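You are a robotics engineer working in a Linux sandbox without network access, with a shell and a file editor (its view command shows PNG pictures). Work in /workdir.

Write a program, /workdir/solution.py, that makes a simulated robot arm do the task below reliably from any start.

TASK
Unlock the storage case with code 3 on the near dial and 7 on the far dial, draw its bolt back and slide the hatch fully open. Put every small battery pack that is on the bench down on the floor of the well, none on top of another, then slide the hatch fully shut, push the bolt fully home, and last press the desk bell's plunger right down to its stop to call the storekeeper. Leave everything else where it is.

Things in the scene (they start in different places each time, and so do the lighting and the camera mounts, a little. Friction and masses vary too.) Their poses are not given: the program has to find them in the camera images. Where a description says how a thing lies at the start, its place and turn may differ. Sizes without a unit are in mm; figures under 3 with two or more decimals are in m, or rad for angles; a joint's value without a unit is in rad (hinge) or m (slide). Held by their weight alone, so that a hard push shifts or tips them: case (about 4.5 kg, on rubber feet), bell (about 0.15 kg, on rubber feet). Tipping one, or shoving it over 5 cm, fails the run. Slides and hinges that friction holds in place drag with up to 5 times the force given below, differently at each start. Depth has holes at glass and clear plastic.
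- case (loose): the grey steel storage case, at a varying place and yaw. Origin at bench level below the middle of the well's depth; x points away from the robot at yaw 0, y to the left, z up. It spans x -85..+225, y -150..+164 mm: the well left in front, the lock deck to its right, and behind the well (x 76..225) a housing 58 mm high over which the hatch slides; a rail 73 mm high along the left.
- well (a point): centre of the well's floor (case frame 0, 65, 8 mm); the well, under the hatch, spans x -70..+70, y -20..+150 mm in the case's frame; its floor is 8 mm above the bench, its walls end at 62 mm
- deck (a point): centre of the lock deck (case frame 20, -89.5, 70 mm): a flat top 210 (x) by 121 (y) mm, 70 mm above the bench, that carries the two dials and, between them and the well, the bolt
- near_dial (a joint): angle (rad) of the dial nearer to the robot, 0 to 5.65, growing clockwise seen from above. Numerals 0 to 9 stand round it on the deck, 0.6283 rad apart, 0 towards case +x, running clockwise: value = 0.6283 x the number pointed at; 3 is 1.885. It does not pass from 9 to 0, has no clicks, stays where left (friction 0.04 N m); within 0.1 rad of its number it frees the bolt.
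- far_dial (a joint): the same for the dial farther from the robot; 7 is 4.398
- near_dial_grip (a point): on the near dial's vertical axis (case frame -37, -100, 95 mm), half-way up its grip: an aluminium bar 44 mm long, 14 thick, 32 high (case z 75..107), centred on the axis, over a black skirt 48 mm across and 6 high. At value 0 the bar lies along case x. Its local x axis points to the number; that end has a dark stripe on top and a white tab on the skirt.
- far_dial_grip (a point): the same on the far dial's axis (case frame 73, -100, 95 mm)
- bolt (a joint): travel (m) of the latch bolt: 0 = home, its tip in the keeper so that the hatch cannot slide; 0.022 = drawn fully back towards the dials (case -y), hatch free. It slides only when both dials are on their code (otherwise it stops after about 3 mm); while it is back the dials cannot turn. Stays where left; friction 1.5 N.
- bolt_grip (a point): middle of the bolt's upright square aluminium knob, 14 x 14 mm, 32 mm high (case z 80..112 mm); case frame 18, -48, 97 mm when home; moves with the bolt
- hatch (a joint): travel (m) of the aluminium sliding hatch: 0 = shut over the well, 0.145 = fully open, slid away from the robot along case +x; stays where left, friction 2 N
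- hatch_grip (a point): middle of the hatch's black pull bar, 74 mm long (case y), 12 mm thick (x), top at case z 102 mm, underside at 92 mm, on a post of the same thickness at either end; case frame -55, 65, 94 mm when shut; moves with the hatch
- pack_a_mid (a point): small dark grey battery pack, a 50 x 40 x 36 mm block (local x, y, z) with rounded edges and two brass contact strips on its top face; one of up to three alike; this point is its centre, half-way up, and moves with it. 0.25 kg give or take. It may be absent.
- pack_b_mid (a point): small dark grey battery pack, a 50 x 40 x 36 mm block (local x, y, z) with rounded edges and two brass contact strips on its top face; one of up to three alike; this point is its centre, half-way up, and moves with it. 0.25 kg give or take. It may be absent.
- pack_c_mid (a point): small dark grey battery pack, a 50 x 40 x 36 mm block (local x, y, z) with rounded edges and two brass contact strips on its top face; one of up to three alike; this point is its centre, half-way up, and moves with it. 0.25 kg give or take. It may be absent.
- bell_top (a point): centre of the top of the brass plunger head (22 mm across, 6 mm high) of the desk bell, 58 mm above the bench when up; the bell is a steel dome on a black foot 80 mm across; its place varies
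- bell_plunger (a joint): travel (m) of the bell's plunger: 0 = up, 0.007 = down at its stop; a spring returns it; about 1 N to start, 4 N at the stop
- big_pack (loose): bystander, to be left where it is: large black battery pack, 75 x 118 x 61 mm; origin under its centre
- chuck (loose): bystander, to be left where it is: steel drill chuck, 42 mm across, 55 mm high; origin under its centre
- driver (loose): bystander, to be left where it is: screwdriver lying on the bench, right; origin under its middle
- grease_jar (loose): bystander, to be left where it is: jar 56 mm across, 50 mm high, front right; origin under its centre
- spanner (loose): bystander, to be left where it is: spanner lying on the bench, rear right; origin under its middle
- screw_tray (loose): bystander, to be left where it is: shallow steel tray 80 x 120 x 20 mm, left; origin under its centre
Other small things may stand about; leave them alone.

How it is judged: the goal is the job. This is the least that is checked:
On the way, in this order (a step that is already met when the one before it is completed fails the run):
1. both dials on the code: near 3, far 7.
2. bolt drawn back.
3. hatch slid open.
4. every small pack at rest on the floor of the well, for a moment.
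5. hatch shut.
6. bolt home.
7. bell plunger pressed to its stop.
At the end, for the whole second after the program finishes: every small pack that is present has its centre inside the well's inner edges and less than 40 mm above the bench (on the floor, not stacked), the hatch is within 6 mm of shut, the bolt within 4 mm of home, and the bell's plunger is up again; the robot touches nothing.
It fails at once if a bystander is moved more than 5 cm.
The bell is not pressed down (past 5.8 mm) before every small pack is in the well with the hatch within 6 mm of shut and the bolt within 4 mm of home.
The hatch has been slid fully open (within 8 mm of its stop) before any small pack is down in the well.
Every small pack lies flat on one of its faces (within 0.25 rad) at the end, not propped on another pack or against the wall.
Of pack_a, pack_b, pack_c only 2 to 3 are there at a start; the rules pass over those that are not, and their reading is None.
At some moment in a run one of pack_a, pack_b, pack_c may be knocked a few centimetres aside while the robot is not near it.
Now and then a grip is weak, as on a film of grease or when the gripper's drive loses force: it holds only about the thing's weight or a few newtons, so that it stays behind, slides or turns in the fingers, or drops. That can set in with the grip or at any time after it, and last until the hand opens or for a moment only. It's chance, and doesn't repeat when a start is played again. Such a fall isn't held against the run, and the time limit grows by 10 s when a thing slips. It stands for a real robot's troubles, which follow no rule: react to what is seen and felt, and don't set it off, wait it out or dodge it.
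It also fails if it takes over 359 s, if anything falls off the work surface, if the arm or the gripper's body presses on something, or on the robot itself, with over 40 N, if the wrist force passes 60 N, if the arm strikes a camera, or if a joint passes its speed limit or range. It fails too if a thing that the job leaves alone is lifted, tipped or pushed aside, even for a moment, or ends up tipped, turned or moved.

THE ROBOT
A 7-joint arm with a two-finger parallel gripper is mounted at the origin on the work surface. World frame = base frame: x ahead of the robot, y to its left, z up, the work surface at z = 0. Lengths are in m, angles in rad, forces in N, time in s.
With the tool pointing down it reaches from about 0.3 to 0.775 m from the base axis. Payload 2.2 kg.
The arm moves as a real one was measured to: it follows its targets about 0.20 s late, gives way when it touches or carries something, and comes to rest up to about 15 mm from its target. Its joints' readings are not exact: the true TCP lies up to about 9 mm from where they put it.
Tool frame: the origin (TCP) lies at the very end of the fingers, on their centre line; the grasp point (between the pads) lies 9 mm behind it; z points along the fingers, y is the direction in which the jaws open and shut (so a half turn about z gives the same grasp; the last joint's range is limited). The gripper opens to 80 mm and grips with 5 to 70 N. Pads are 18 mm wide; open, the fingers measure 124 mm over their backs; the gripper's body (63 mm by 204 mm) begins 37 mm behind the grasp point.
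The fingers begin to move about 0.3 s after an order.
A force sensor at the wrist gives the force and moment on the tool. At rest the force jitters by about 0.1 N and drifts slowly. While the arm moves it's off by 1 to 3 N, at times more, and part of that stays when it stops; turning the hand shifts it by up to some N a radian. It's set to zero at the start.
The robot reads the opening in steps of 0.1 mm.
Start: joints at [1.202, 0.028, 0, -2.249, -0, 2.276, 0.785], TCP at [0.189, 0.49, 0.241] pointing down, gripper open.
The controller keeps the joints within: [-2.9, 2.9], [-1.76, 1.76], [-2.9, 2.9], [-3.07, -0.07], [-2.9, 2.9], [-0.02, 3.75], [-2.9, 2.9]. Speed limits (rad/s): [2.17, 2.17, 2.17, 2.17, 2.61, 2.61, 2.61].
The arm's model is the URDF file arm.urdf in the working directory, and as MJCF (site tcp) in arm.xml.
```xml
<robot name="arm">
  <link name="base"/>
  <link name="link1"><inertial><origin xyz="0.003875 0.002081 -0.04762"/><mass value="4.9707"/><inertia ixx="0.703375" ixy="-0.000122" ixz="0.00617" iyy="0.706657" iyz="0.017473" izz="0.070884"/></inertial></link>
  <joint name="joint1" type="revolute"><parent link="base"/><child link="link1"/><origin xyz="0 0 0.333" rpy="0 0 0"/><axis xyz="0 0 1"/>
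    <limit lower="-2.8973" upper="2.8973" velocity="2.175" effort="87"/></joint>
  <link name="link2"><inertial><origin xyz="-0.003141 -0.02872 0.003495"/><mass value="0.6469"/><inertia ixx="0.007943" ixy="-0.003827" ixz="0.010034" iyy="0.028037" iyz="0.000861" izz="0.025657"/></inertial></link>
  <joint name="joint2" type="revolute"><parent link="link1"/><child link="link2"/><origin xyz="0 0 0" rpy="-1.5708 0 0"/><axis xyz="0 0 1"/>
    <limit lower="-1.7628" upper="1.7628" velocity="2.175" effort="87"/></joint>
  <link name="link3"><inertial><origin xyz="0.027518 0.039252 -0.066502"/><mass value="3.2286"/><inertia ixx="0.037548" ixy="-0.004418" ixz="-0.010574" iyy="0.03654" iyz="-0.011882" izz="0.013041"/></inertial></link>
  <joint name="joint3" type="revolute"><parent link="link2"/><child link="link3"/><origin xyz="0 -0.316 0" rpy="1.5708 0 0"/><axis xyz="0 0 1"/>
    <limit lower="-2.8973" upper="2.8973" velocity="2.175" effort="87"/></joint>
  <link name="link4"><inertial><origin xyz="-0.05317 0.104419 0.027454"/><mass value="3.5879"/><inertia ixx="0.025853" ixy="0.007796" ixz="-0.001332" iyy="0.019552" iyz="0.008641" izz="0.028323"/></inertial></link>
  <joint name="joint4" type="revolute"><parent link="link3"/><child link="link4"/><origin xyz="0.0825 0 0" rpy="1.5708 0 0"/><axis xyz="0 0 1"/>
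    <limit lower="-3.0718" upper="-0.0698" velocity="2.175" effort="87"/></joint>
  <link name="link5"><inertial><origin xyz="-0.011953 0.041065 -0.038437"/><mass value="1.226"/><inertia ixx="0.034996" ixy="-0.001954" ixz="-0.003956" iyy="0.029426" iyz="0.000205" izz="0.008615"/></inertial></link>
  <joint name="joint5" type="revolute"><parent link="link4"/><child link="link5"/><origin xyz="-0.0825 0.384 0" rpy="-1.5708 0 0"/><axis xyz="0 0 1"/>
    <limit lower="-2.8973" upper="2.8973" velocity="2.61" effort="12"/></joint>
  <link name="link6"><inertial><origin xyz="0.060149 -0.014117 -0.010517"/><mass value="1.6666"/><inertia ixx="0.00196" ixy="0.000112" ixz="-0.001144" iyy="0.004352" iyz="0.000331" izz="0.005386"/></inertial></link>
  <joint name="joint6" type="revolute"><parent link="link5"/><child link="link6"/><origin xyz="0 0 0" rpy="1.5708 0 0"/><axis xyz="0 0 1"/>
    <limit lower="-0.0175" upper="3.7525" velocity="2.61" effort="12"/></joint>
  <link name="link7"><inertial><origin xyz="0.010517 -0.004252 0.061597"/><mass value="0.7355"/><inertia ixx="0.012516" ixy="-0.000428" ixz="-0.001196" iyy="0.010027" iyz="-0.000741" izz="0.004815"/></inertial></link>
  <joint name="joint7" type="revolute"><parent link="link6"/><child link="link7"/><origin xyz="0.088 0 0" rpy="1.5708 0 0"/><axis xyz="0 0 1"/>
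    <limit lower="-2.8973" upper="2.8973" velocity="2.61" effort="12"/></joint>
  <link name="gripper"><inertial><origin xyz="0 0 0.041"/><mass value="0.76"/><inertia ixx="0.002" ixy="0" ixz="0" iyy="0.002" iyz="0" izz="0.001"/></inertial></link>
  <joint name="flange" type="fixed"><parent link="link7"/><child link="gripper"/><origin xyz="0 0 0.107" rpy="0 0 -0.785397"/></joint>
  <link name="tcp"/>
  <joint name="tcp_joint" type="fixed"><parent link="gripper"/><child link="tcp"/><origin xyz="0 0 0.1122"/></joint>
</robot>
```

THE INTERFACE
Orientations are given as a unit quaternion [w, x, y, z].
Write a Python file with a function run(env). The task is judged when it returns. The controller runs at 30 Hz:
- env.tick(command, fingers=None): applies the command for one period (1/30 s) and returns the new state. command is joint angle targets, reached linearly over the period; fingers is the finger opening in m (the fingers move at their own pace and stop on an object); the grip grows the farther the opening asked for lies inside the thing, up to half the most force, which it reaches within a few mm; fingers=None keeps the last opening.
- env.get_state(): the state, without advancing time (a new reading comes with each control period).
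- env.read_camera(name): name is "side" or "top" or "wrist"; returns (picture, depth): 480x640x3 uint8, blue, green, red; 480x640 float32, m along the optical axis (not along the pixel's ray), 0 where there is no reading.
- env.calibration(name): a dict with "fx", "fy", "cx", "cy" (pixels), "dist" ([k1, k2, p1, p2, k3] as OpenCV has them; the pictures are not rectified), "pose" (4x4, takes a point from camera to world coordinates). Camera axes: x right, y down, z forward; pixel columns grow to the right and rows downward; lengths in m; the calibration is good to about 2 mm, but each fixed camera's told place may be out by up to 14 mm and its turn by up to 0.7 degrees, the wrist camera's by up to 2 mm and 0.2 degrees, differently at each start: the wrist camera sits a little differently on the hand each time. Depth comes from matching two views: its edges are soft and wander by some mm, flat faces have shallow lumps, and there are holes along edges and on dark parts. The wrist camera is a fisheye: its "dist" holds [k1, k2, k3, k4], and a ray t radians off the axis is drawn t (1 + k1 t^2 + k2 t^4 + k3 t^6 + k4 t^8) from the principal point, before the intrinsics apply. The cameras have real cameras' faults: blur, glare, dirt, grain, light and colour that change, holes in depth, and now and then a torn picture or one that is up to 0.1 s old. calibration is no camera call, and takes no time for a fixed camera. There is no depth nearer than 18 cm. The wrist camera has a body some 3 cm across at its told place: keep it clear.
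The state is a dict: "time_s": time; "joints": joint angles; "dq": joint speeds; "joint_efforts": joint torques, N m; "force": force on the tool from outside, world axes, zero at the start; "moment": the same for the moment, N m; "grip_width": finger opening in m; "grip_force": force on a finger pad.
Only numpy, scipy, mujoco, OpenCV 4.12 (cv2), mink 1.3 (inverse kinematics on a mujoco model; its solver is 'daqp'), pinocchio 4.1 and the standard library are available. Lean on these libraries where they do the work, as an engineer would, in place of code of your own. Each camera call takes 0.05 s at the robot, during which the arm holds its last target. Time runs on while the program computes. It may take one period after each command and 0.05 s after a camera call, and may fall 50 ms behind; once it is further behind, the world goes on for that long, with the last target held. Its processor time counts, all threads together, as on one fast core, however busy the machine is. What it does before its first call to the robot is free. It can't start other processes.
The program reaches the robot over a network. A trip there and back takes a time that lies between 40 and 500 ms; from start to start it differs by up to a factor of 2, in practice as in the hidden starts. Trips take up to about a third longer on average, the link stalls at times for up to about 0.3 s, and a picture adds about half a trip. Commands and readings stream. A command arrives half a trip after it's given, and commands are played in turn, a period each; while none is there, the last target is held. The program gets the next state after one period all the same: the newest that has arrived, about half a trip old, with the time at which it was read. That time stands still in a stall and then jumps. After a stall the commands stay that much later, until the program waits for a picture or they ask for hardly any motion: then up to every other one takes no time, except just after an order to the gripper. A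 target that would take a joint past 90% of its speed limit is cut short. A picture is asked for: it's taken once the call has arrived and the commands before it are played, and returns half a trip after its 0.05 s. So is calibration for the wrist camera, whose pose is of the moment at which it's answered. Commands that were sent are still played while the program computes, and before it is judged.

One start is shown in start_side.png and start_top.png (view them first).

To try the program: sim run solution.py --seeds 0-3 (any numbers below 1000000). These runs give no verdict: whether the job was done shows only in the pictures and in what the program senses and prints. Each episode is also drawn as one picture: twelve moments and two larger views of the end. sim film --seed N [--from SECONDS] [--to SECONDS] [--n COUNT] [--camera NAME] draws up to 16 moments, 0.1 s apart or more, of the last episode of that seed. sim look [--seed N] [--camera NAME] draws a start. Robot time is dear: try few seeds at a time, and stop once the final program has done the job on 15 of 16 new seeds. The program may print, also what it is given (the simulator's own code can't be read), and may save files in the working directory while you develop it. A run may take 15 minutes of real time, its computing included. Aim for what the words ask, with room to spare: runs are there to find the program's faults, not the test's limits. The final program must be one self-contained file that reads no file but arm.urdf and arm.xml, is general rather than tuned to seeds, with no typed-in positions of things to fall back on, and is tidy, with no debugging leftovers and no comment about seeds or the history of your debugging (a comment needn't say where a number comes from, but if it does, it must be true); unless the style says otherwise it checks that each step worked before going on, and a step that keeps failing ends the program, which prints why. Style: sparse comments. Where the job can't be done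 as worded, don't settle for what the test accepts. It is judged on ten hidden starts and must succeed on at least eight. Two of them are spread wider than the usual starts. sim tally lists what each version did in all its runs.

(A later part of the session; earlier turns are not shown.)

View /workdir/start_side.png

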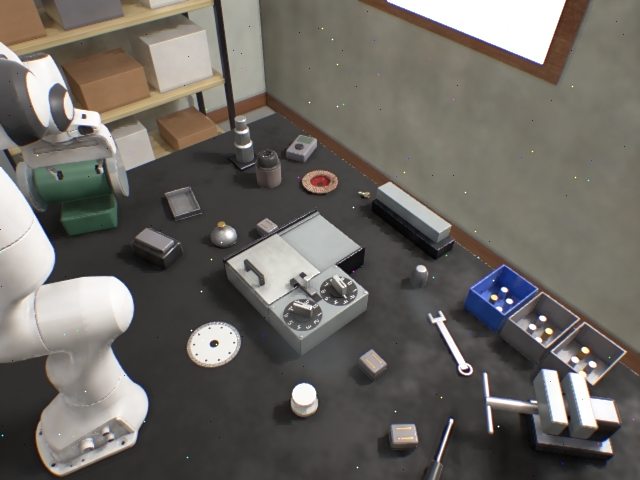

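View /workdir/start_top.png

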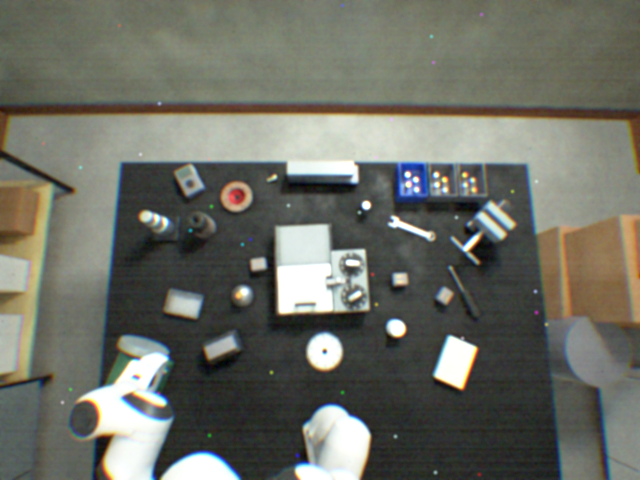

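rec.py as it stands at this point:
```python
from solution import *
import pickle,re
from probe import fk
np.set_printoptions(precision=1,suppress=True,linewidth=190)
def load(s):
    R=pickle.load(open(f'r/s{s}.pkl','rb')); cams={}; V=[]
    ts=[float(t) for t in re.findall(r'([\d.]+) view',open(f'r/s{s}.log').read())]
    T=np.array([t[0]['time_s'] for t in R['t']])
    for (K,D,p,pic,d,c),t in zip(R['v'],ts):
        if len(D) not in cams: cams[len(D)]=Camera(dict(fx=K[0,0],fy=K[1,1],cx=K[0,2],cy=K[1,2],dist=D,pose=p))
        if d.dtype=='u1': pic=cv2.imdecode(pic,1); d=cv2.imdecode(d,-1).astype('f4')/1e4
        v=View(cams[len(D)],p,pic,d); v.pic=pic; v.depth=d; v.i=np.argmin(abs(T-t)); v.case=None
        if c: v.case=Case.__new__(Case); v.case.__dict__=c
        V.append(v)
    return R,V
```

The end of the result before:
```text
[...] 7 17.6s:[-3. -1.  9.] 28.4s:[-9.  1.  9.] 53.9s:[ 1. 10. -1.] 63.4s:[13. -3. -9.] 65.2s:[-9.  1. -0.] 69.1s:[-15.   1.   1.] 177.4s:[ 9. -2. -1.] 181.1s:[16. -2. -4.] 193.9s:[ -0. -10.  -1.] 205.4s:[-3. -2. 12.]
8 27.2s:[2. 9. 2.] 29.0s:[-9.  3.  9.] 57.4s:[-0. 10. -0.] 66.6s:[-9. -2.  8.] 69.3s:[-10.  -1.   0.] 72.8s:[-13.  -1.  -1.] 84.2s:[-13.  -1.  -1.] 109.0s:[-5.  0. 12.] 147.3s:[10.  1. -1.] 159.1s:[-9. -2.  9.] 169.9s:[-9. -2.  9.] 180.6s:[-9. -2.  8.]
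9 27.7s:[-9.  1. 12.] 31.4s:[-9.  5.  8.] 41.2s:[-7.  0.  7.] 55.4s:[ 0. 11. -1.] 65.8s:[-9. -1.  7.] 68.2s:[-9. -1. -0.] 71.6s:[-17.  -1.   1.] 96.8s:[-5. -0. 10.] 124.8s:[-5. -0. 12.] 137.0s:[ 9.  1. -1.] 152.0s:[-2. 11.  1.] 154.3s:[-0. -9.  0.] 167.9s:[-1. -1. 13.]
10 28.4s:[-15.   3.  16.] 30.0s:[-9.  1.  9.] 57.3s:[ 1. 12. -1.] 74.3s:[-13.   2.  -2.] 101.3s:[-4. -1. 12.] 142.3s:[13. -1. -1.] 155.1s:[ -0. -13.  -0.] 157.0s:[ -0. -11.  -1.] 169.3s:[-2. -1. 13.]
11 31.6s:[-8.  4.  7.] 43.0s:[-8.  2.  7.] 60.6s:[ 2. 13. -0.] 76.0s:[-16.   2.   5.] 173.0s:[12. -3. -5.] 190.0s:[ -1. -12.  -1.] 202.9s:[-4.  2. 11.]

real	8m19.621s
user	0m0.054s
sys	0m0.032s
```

```bash
cd /workdir; cat > tr.py <<'E'
from rec import *
import sys
R=pickle.load(open(f'r/s{sys.argv[1]}.pkl','rb'))
for s,aim,p,o in R['t'][::int(sys.argv[4])]:
    if float(sys.argv[2])<s['time_s']<float(sys.argv[3]): print('%.2f'%s['time_s'],p*1e3,(p-aim)*1e3,s['force'],round(o,3),round(s['grip_width']*1e3,1),round(s['grip_force'],1))
E
awk '$1>62 && $1<90 || $1>139 && $1<166' r/s8.log; python3 tr.py 8 143.5 151 8;  python3 tr.py 8 157.5 162 6; echo; python3 tr.py 7 84.5 89 5; awk '$1>122 && $1<173' r/s4.log
```

View /workdir/pics/film_57_8.png

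```text
  64.4 settle [ 0.9 -0.4  0.1  2.3]
  65.8 descend True [ 1.7  0.  -1.7  3.2] [ 3.  -1.1 -0. ]
  66.9 fingers 0.0 -> 11.7 35.0N [ 1.2  0.  -1.7  3.3] [-2.6 -2.   5.1]
  72.3 shove 146.0 F 7.5 [ 0.6 -0.6 -0.9 -1.4] [14.9  1.4  0. ]
  74.0 fingers 36.0 -> 36.0 0.0N [-0.5 -0.1 -0.4  0. ] [ 2.9 -1.4  0.1]
  76.9 view 10
  76.9 case True [523.6  29.2  87.   -1.3]
  76.9 ## hatch at 143.8 mm after 7.5 N
  79.7 settle [ 0.6  0.1 -1.  -0.7]
  81.2 descend True [ 1.5  0.1 -1.3 -0.7] [ 2.8 -1.1 -0.1]
  82.3 fingers 0.0 -> 11.7 35.0N [ 1.6  0.2 -1.2 -0.7] [ 3.5 -0.9 -1.3]
  83.9 shove 2.2 F 13.9 [-0.1  0.  -0.9 -0.8] [13.2  1.2  0. ]
  85.5 fingers 36.0 -> 36.0 0.0N [-0.6 -0.1 -0.4 -0. ] [ 2.6 -1.3 -0.1]
  88.5 view 11
  88.5 case True [523.9  29.2  84.2  -1.4]
  88.5 ## hatch at 143.0 mm after 13.9 N
 139.7 view 16
 139.7 case True [522.9  28.9  84.8  -1.5]
 139.7 packs [[482, 123, 44, 87, 36, 6], [488, 61, 44, 87, 36, 13]] [array([-33. ,  97.3]), array([-31.6,  34.9])]
 139.7 area 2
 139.7 ## 2 of 2 packs in the well
 143.5 settle [ 0.7 -0.3  0.1 -0.3]
 144.9 descend True [ 0.4 -0.3 -0.4 -0.2] [ 2.7 -1.3 -0. ]
 146.0 fingers 0.0 -> 11.7 35.0N [ 2.5 -0.1 -0.4 -0.4] [-1.7 -2.   3.9]
 149.4 shove 144.0 F 13.4 [16.1  0.7 -0.8 -0.5] [0. 0. 0.]
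 151.3 fingers 36.0 -> 36.0 0.0N [ 0.1 -0.   0.1 -0.1] [ 2.6 -1.3 -0.2]
 154.1 view 17
 154.1 case True [523.8  29.   86.7  -1.4]
 154.1 ## hatch at 16.7 mm after 13.4 N
 156.8 settle [ 0.8  0.  -0.  -0.3]
 158.2 descend True [ 1.8  0.1 -1.7 -0.3] [ 2.5 -1.2 -0.1]
 159.4 fingers 0.0 -> 11.7 35.0N [ 0.6  0.1 -1.8 -0. ] [-2.5 -2.   4.5]
 160.2 shove 17.7 F 14.1 [14.5  1.3 -1.8  0.2] [0. 0. 0.]
 162.1 fingers 36.0 -> 36.0 0.0N [ 0.1 -0.   0.1 -0.1] [ 2.6 -1.2 -0.1]
 164.9 view 18
 164.9 case True [523.9  29.2  85.9  -1.3]
 164.9 ## hatch at 15.2 mm after 14.1 N
143.61 [ 605.8  100.9  130.2 1655.3] [ 0.7 -0.3  2.4 -0.3] [ 2.8 -1.2 -0.2] 0.036 36.0 0.0
143.88 [ 605.7  100.9  130.1 1655.3] [ 0.5 -0.3 21.9 -0.3] [ 2.8 -1.3  0. ] 0.036 36.0 0.0
144.14 [ 603.8  100.6  121.4 1655.4] [-1.3 -0.5 32.9 -0.2] [ 2.4 -2.   0.6] 0.036 36.0 0.0
144.41 [ 602.6  100.4   94.8 1655.4] [-2.6 -0.8  8.4 -0.2] [ 2.3 -1.5 -0.5] 0.036 36.0 0.0
144.67 [ 602.9  100.4   83.8 1655.4] [-2.2 -0.7 -2.5 -0.2] [ 2.8 -1.4 -0.5] 0.036 36.0 0.0
144.94 [ 605.6  100.9   86.  1655.4] [ 0.4 -0.3 -0.4 -0.2] [ 2.7 -1.3 -0. ] 0.036 36.0 0.0
145.20 [ 605.6  100.9   86.  1655.4] [ 0.5 -0.3 -0.4 -0.2] [ 2.8 -1.2 -0.1] 0.0 36.0 0.0
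145.47 [ 605.6  100.9   86.  1655.4] [ 0.5 -0.3 -0.4 -0.2] [ 2.6 -1.2 -0.1] 0.0 36.0 0.0
145.74 [ 605.6  100.9   86.  1655.4] [ 0.5 -0.3 -0.4 -0.2] [ 8.1 -0.9 -3.9] 0.0 16.1 4.0
146.01 [ 607.7  101.1   85.9 1655.2] [ 2.5 -0.1 -0.4 -0.4] [-1.7 -2.2  3.8] 0.0 11.7 35.0
146.28 [ 607.7  101.1   85.9 1655.2] [ 5.2  0.2 -0.4 -0.4] [-1.7 -2.1  3.9] 0.0 11.7 35.0
146.54 [ 607.6  101.1   85.9 1655.2] [13.7  0.9 -0.4 -0.4] [ 3.2 -1.5  0.7] 0.0 11.7 35.0
146.80 [ 607.4  101.    85.9 1655.2] [27.   2.  -0.4 -0.4] [ 9.5 -0.7 -2. ] 0.0 11.7 35.0
147.07 [ 603.8  100.8   85.9 1655.4] [40.3  3.1 -0.5 -0.2] [12.1 -0.9 -1.8] 0.0 11.7 35.0
147.32 [ 590.5   99.6   85.8 1655.3] [46.   3.6 -0.5 -0.3] [11.9 -0.5 -1.1] 0.0 11.7 35.0
147.60 [ 572.    98.    85.8 1655.2] [47.3  3.7 -0.6 -0.4] [12.3 -0.5 -1.5] 0.0 11.7 35.0
147.87 [ 552.5   96.3   85.7 1655.1] [46.9  3.6 -0.6 -0.4] [12.1 -0.7 -1.5] 0.0 11.7 35.0
148.15 [ 531.5   94.5   85.7 1655.1] [43.1  3.2 -0.7 -0.5] [12.  -1.4 -1.9] 0.0 11.7 35.0
148.41 [ 513.5   92.9   85.6 1655. ] [39.1  2.8 -0.7 -0.6] [12.1 -1.  -3.2] 0.0 11.7 35.0
148.68 [ 497.5   91.5   85.6 1655. ] [32.5  2.2 -0.8 -0.6] [11.5 -0.9 -3.3] 0.0 11.7 35.0
148.94 [ 485.5   90.4   85.6 1655. ] [23.8  1.4 -0.8 -0.6] [11.7 -1.1 -2.8] 0.0 11.7 35.0
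149.21 [ 478.7   89.8   85.6 1655. ] [17.1  0.8 -0.8 -0.6] [11.4 -1.2 -3.9] 0.0 11.7 35.0
149.47 [ 477.7   89.7   85.6 1655.1] [16.1  0.8 -0.8 -0.5] [11.5 -0.9 -3.9] 0.0 11.7 35.0
149.74 [ 477.7   89.7   85.6 1655.1] [16.1  0.8 -0.8 -0.5] [11.6 -0.8 -4.1] 0.0 11.7 35.0
150.01 [ 477.7   89.7   85.6 1655. ] [ 6.7  0.3 -0.3 -0.2] [11.6 -0.8 -4. ] 0.0 11.7 35.0
150.28 [ 477.8   89.7   85.7 1655.1] [ 0.1  0.   0.1 -0. ] [ 8.9 -1.1 -4.4] 0.036 11.7 35.0
150.54 [ 477.8   89.7   85.7 1654.9] [ 0.1 -0.   0.1 -0.1] [ 2.  -1.1 -0.6] 0.036 11.7 35.0
150.79 [ 477.8   89.7   85.7 1654.9] [ 0.1 -0.   0.1 -0.1] [ 2.6 -1.4 -0.5] 0.036 17.2 0.0
157.56 [ 481.8   90.6  112.8 1657.2] [ 1.8  0.2 26.3 -0.3] [ 3.  -1.4  0.3] 0.036 36.0 0.0
157.76 [ 480.6   90.3   92.4 1657.2] [ 0.5 -0.1  5.9 -0.3] [ 3.4 -1.8 -0.6] 0.036 36.0 0.0
157.96 [ 479.5   90.1   83.4 1657.2] [-0.6 -0.3 -3.1 -0.3] [ 2.7 -1.2 -0.5] 0.036 36.0 0.0
158.16 [ 481.5   90.5   84.5 1657.2] [ 1.4  0.1 -2.  -0.3] [ 2.7 -1.2 -0.1] 0.036 36.0 0.0
158.36 [ 481.9   90.6   84.8 1657.2] [ 1.8  0.2 -1.7 -0.3] [ 2.5 -1.2 -0.1] 0.0 36.0 0.0
158.56 [ 481.9   90.6   84.8 1657.2] [ 1.8  0.2 -1.7 -0.3] [ 2.4 -1.3 -0.1] 0.0 36.0 0.0
158.76 [ 481.9   90.6   84.8 1657.2] [ 1.8  0.2 -1.7 -0.3] [ 2.6 -1.2 -0.2] 0.0 36.0 0.0
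158.95 [ 481.9   90.6   84.8 1657.2] [ 1.8  0.2 -1.7 -0.3] [ 2.5 -1.3 -0.1] 0.0 26.8 0.0
159.16 [ 480.7   90.5   84.7 1657.5] [ 0.6  0.1 -1.8  0. ] [-2.7 -2.2  4.4] 0.0 11.7 35.0
159.36 [ 480.7   90.5   84.7 1657.5] [ 0.6  0.1 -1.8 -0. ] [-2.5 -2.   4.5] 0.0 11.7 35.0
159.56 [ 480.7   90.5   84.7 1657.5] [10.6  1.  -1.8  0. ] [-2.7 -2.   4.5] 0.0 11.7 35.0
159.76 [ 480.6   90.5   84.7 1657.5] [18.2  1.6 -1.8  0. ] [ 0.  -1.8  3.2] 0.0 11.7 35.0
159.96 [ 480.1   90.4   84.7 1657.5] [17.7  1.5 -1.8  0.1] [12.  -0.3 -3.7] 0.0 11.7 35.0
160.16 [ 477.    90.2   84.7 1657.7] [14.6  1.3 -1.8  0.2] [11.5 -0.5 -4.8] 0.0 11.7 35.0
160.36 [ 476.9   90.1   84.7 1657.7] [14.5  1.3 -1.8  0.2] [11.5 -0.5 -4.7] 0.0 11.7 35.0
160.57 [ 476.9   90.1   84.7 1657.7] [14.5  1.3 -1.8  0.2] [11.3 -0.6 -4.7] 0.0 11.7 35.0
160.76 [ 476.9   90.1   84.7 1657.7] [ 8.5  0.7 -1.   0.1] [11.2 -0.5 -4.7] 0.0 11.7 35.0
160.95 [ 476.9   90.1   84.7 1657.7] [-0.  0. -0.  0.] [11.4 -0.5 -4.7] 0.036 11.7 35.0
161.16 [ 477.2   90.2   84.8 1657.7] [ 0.2  0.   0.1 -0. ] [ 3.2 -1.9 -0.5] 0.036 11.7 35.0
161.36 [ 477.    90.1   84.8 1657.6] [ 0.1 -0.   0.1 -0.1] [ 2.3 -1.4 -0.8] 0.036 11.7 35.0
161.56 [ 477.    90.1   84.8 1657.6] [ 0.1 -0.   0.1 -0.1] [ 2.6 -1.1 -0.5] 0.036 15.7 0.0
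161.75 [ 477.    90.1   84.8 1657.6] [ 0.1 -0.   0.1 -0.1] [ 2.7 -1.2  0.1] 0.036 33.4 0.0
161.94 [ 477.    90.1   84.8 1657.6] [ 0.1 -0.   0.1 -0.1] [ 2.7 -1.1 -0.1] 0.036 35.9 0.0

84.65 [ 460.6 -321.2   22.9  614.7] [0.8 0.8 0.3 3.8] [ 0.4 -1.7 -0. ] 0.0 45.0 0.0
84.83 [ 460.6 -321.2   22.9  614.7] [0.8 0.8 0.3 3.9] [-0.4 -1.1  0.5] 0.0 39.7 35.0
84.99 [ 460.6 -321.2   22.9  614.7] [0.8 0.8 0.3 3.9] [-0.2 -1.4  0. ] 0.0 39.9 11.8
85.15 [ 460.6 -321.2   22.9  614.7] [0.8 0.8 0.3 3.9] [-0.3 -1.4  0.1] 0.0 39.9 11.6
85.33 [ 460.6 -321.2   22.9  614.7] [ 0.8  0.8 -0.3  3.9] [-0.2 -1.4  0.1] 0.0 39.9 11.6
85.49 [ 460.6 -321.2   22.9  614.7] [ 0.8  0.7 -6.3  3.9] [-0.5 -1.2 -0.2] 0.0 39.9 11.6
85.66 [ 460.7 -321.2   23.   614.8] [  0.9   0.7 -15.6   3.9] [-0.5 -1.1 -1.1] 0.0 39.9 11.6
85.82 [ 461.1 -321.2   27.   615.1] [  1.3   0.8 -20.6   4.2] [-0.6 -1.4 -1.3] 0.0 39.9 11.6
85.98 [ 461.7 -321.1   38.2  615.7] [  1.9   0.9 -14.2   4.8] [-0.7 -0.4  0.1] 0.0 31.8 0.8
86.16 [ 463.1 -321.9   52.1  615.7] [ 3.3  0.1 -0.5  4.9] [ 0.3 -2.  -0.6] 0.0 2.5 0.0
86.33 [ 463.5 -322.8   59.7  614.8] [ 3.7 -0.9  7.1  3.9] [ 0.2 -1.6  0.4] 0.0 0.4 0.0
86.48 [ 462.4 -322.2   59.7  614.5] [ 2.6 -0.3  7.1  3.7] [ 0.1 -1.5 -0.2] 0.0 0.4 0.0
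86.66 [ 461.4 -321.6   58.9  614.5] [1.6 0.4 6.3 3.7] [ 0.3 -1.6 -0.3] 0.0 0.4 0.0
86.82 [ 461.4 -321.5   58.9  614.5] [1.6 0.4 6.3 3.7] [ 0.4 -1.7 -0.3] 0.0 0.4 0.0
86.99 [ 461.4 -321.5   58.9  614.5] [1.6 0.4 6.3 3.7] [ 0.3 -1.7 -0.2] 0.0 0.4 0.0
87.16 [ 461.1 -321.3   58.7  614.5] [1.3 0.6 6.  3.7] [ 0.3 -1.7 -0.3] 0.064 0.4 0.0
87.33 [ 460.1 -320.7   57.9  614.5] [0.3 1.3 5.2 3.7] [ 0.2 -1.8 -0.3] 0.064 0.4 0.0
87.49 [ 459.2 -320.    57.1  614.5] [-0.6  1.9  4.5  3.7] [ 0.2 -1.7 -0.1] 0.064 0.4 0.0
87.66 [ 459.  -319.9   57.   614.5] [-0.8  2.1  4.4  3.7] [ 0.2 -1.7  0. ] 0.064 4.5 0.0
87.83 [ 459.  -319.9   57.   614.5] [-0.8  2.1  4.4  3.7] [ 0.4 -1.8 -0.2] 0.064 20.3 0.0
87.99 [ 459.  -319.9   57.   614.5] [-0.8  2.   4.4  3.7] [ 0.4 -1.8 -0.3] 0.064 37.0 0.0
88.16 [ 459.  -319.9   57.   614.5] [-0.8  2.1  4.4  3.7] [ 0.2 -1.7 -0.1] 0.064 53.6 0.0
88.33 [ 459.  -319.9   57.   614.5] [-0.8  2.   4.4  3.7] [ 0.2 -1.7 -0.2] 0.064 63.5 0.0
88.49 [ 459.  -319.9   57.   614.5] [-0.8  2.1  4.4  3.7] [ 0.2 -1.8 -0.2] 0.064 64.0 0.0
88.66 [ 459.  -319.9   57.   614.5] [-0.8  2.1 -0.8  3.7] [ 0.2 -1.8 -0.2] 0.064 64.0 0.0
88.83 [ 459.  -319.9   57.   614.5] [ -0.8   2.1 -25.2   3.6] [ 0.4 -1.7 -0.2] 0.064 64.0 0.0
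88.98 [ 459.1 -320.    58.   614.5] [ -0.7   2.  -53.7   3.7] [-0.2 -1.9 -1. ] 0.064 64.0 0.0
 122.4 view 15
 122.4 case True [ 517.9   10.1 -122.    -3.3]
 122.4 packs [[649, 234, 36, 1963, 36, 0], [490, 48, 44, 3054, 36, 5], [497, 110, 44, 3054, 36, 14]] [array([-32.5,  34.4]), array([-33.2,  96.7])]
 122.4 area 2
 122.4 ## 2 of 3 packs in the well
 124.8 view 16
 124.8 packs [[652, 237, 36, 1963, 36, 0]] []
 124.8 grasp [ 652.5  236.5   22.4 1813.5] skew -0.15 open,gap,w,square,hold [67.5 11.3 40.   0.  22.5]
 124.8 place [31. 90.] 3.14 10.0
 128.8 settle [ 0.4 -0.7  0.6 -0.5]
 130.5 descend True [ 1.3 -0.4 -0.  -0.5] [ 1.9 -1.7  0.1]
 131.7 settle [ 0.5  0.4 -0.2  0.5]
 132.8 fingers 0.0 -> 41.7 32.7N [ 0.2  0.4 -0.3  0.5] [ 2.1 -1.7  0.1]
 134.7 ## setting the pack down for a better grip
 138.2 settle [ 0.6 -0.5  0.1 -1. ]
 141.0 descend True [-0.6 -0.7  1.8 -0.6] [ 1.9 -1.7 -2.9]
 142.0 descend True [-1.4 -1.   1.1 -0.5] [ 1.2 -2.6 -0.4]
 143.4 fingers 49.7 -> 49.8 0.0N [ 0.2 -0.2  2.6 -0.4] [ 1.8 -1.6  0.1]
 145.1 fingers 80.0 -> 80.0 0.0N [ 0.2 -0.2  2.6 -0.4] [ 1.8 -1.6  0. ]
 148.5 view 17
 148.5 case True [ 518.1   10.4 -125.6   -3.3]
 148.5 packs [[623, 278, 35, 1745, 36, 0], [491, 47, 44, 3011, 36, 9], [497, 109, 44, 3011, 36, 7]] [array([-31.6,  33.3]), array([-33.5,  95.4])]
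 148.5 area 2
 148.5 ## 2 of 3 packs in the well
 151.0 view 18
 151.0 packs [[626, 283, 36, 1789, 36, 0]] []
 151.0 grasp [ 626.1  282.9   22.4 1789. ] skew 0.00 open,gap,w,square,hold [64.  45.1 40.   1.  22.5]
 151.0 place [31. 90.] 3.14 10.1
 153.6 settle [ 0.6 -0.5 -0.5  0.8]
 155.3 descend True [ 0.6 -0.5 -0.1  0.8] [ 1.6 -1.4 -0. ]
 155.7 settle [ 0.7 -0.4 -0.   0.8]
 156.9 fingers 0.0 -> 39.7 34.8N [ 0.7 -0.4 -0.   0.9] [ 0.8 -2.1  0.7]
 163.0 settle [ 0.   0.  -1.3  0.4]
 165.1 descend True [-0.6 -0.5 -0.9 -0.1] [ 5.7 -0.6 -2.9]
 166.2 descend True [-1.4 -0.7 -0.1 -0.1] [ 5.3 -0.6  0.5]
 167.5 fingers 49.7 -> 49.8 0.0N [-0.5 -0.5  0.5 -0.1] [ 5.9 -0.5  0. ]
 172.1 view 19
 172.1 case True [ 517.4   10.2 -122.8   -3.3]
 172.1 packs [[490, 48, 44, 3011, 36, 5], [498, 109, 44, 3054, 36, 15], [557, 94, 44, 3054, 36, 3]] [array([-31.3,  33.8]), array([-31.8,  95.8]), array([29.5, 88. ])]
 172.1 area 3
 172.1 ## 3 of 3 packs in the well
```

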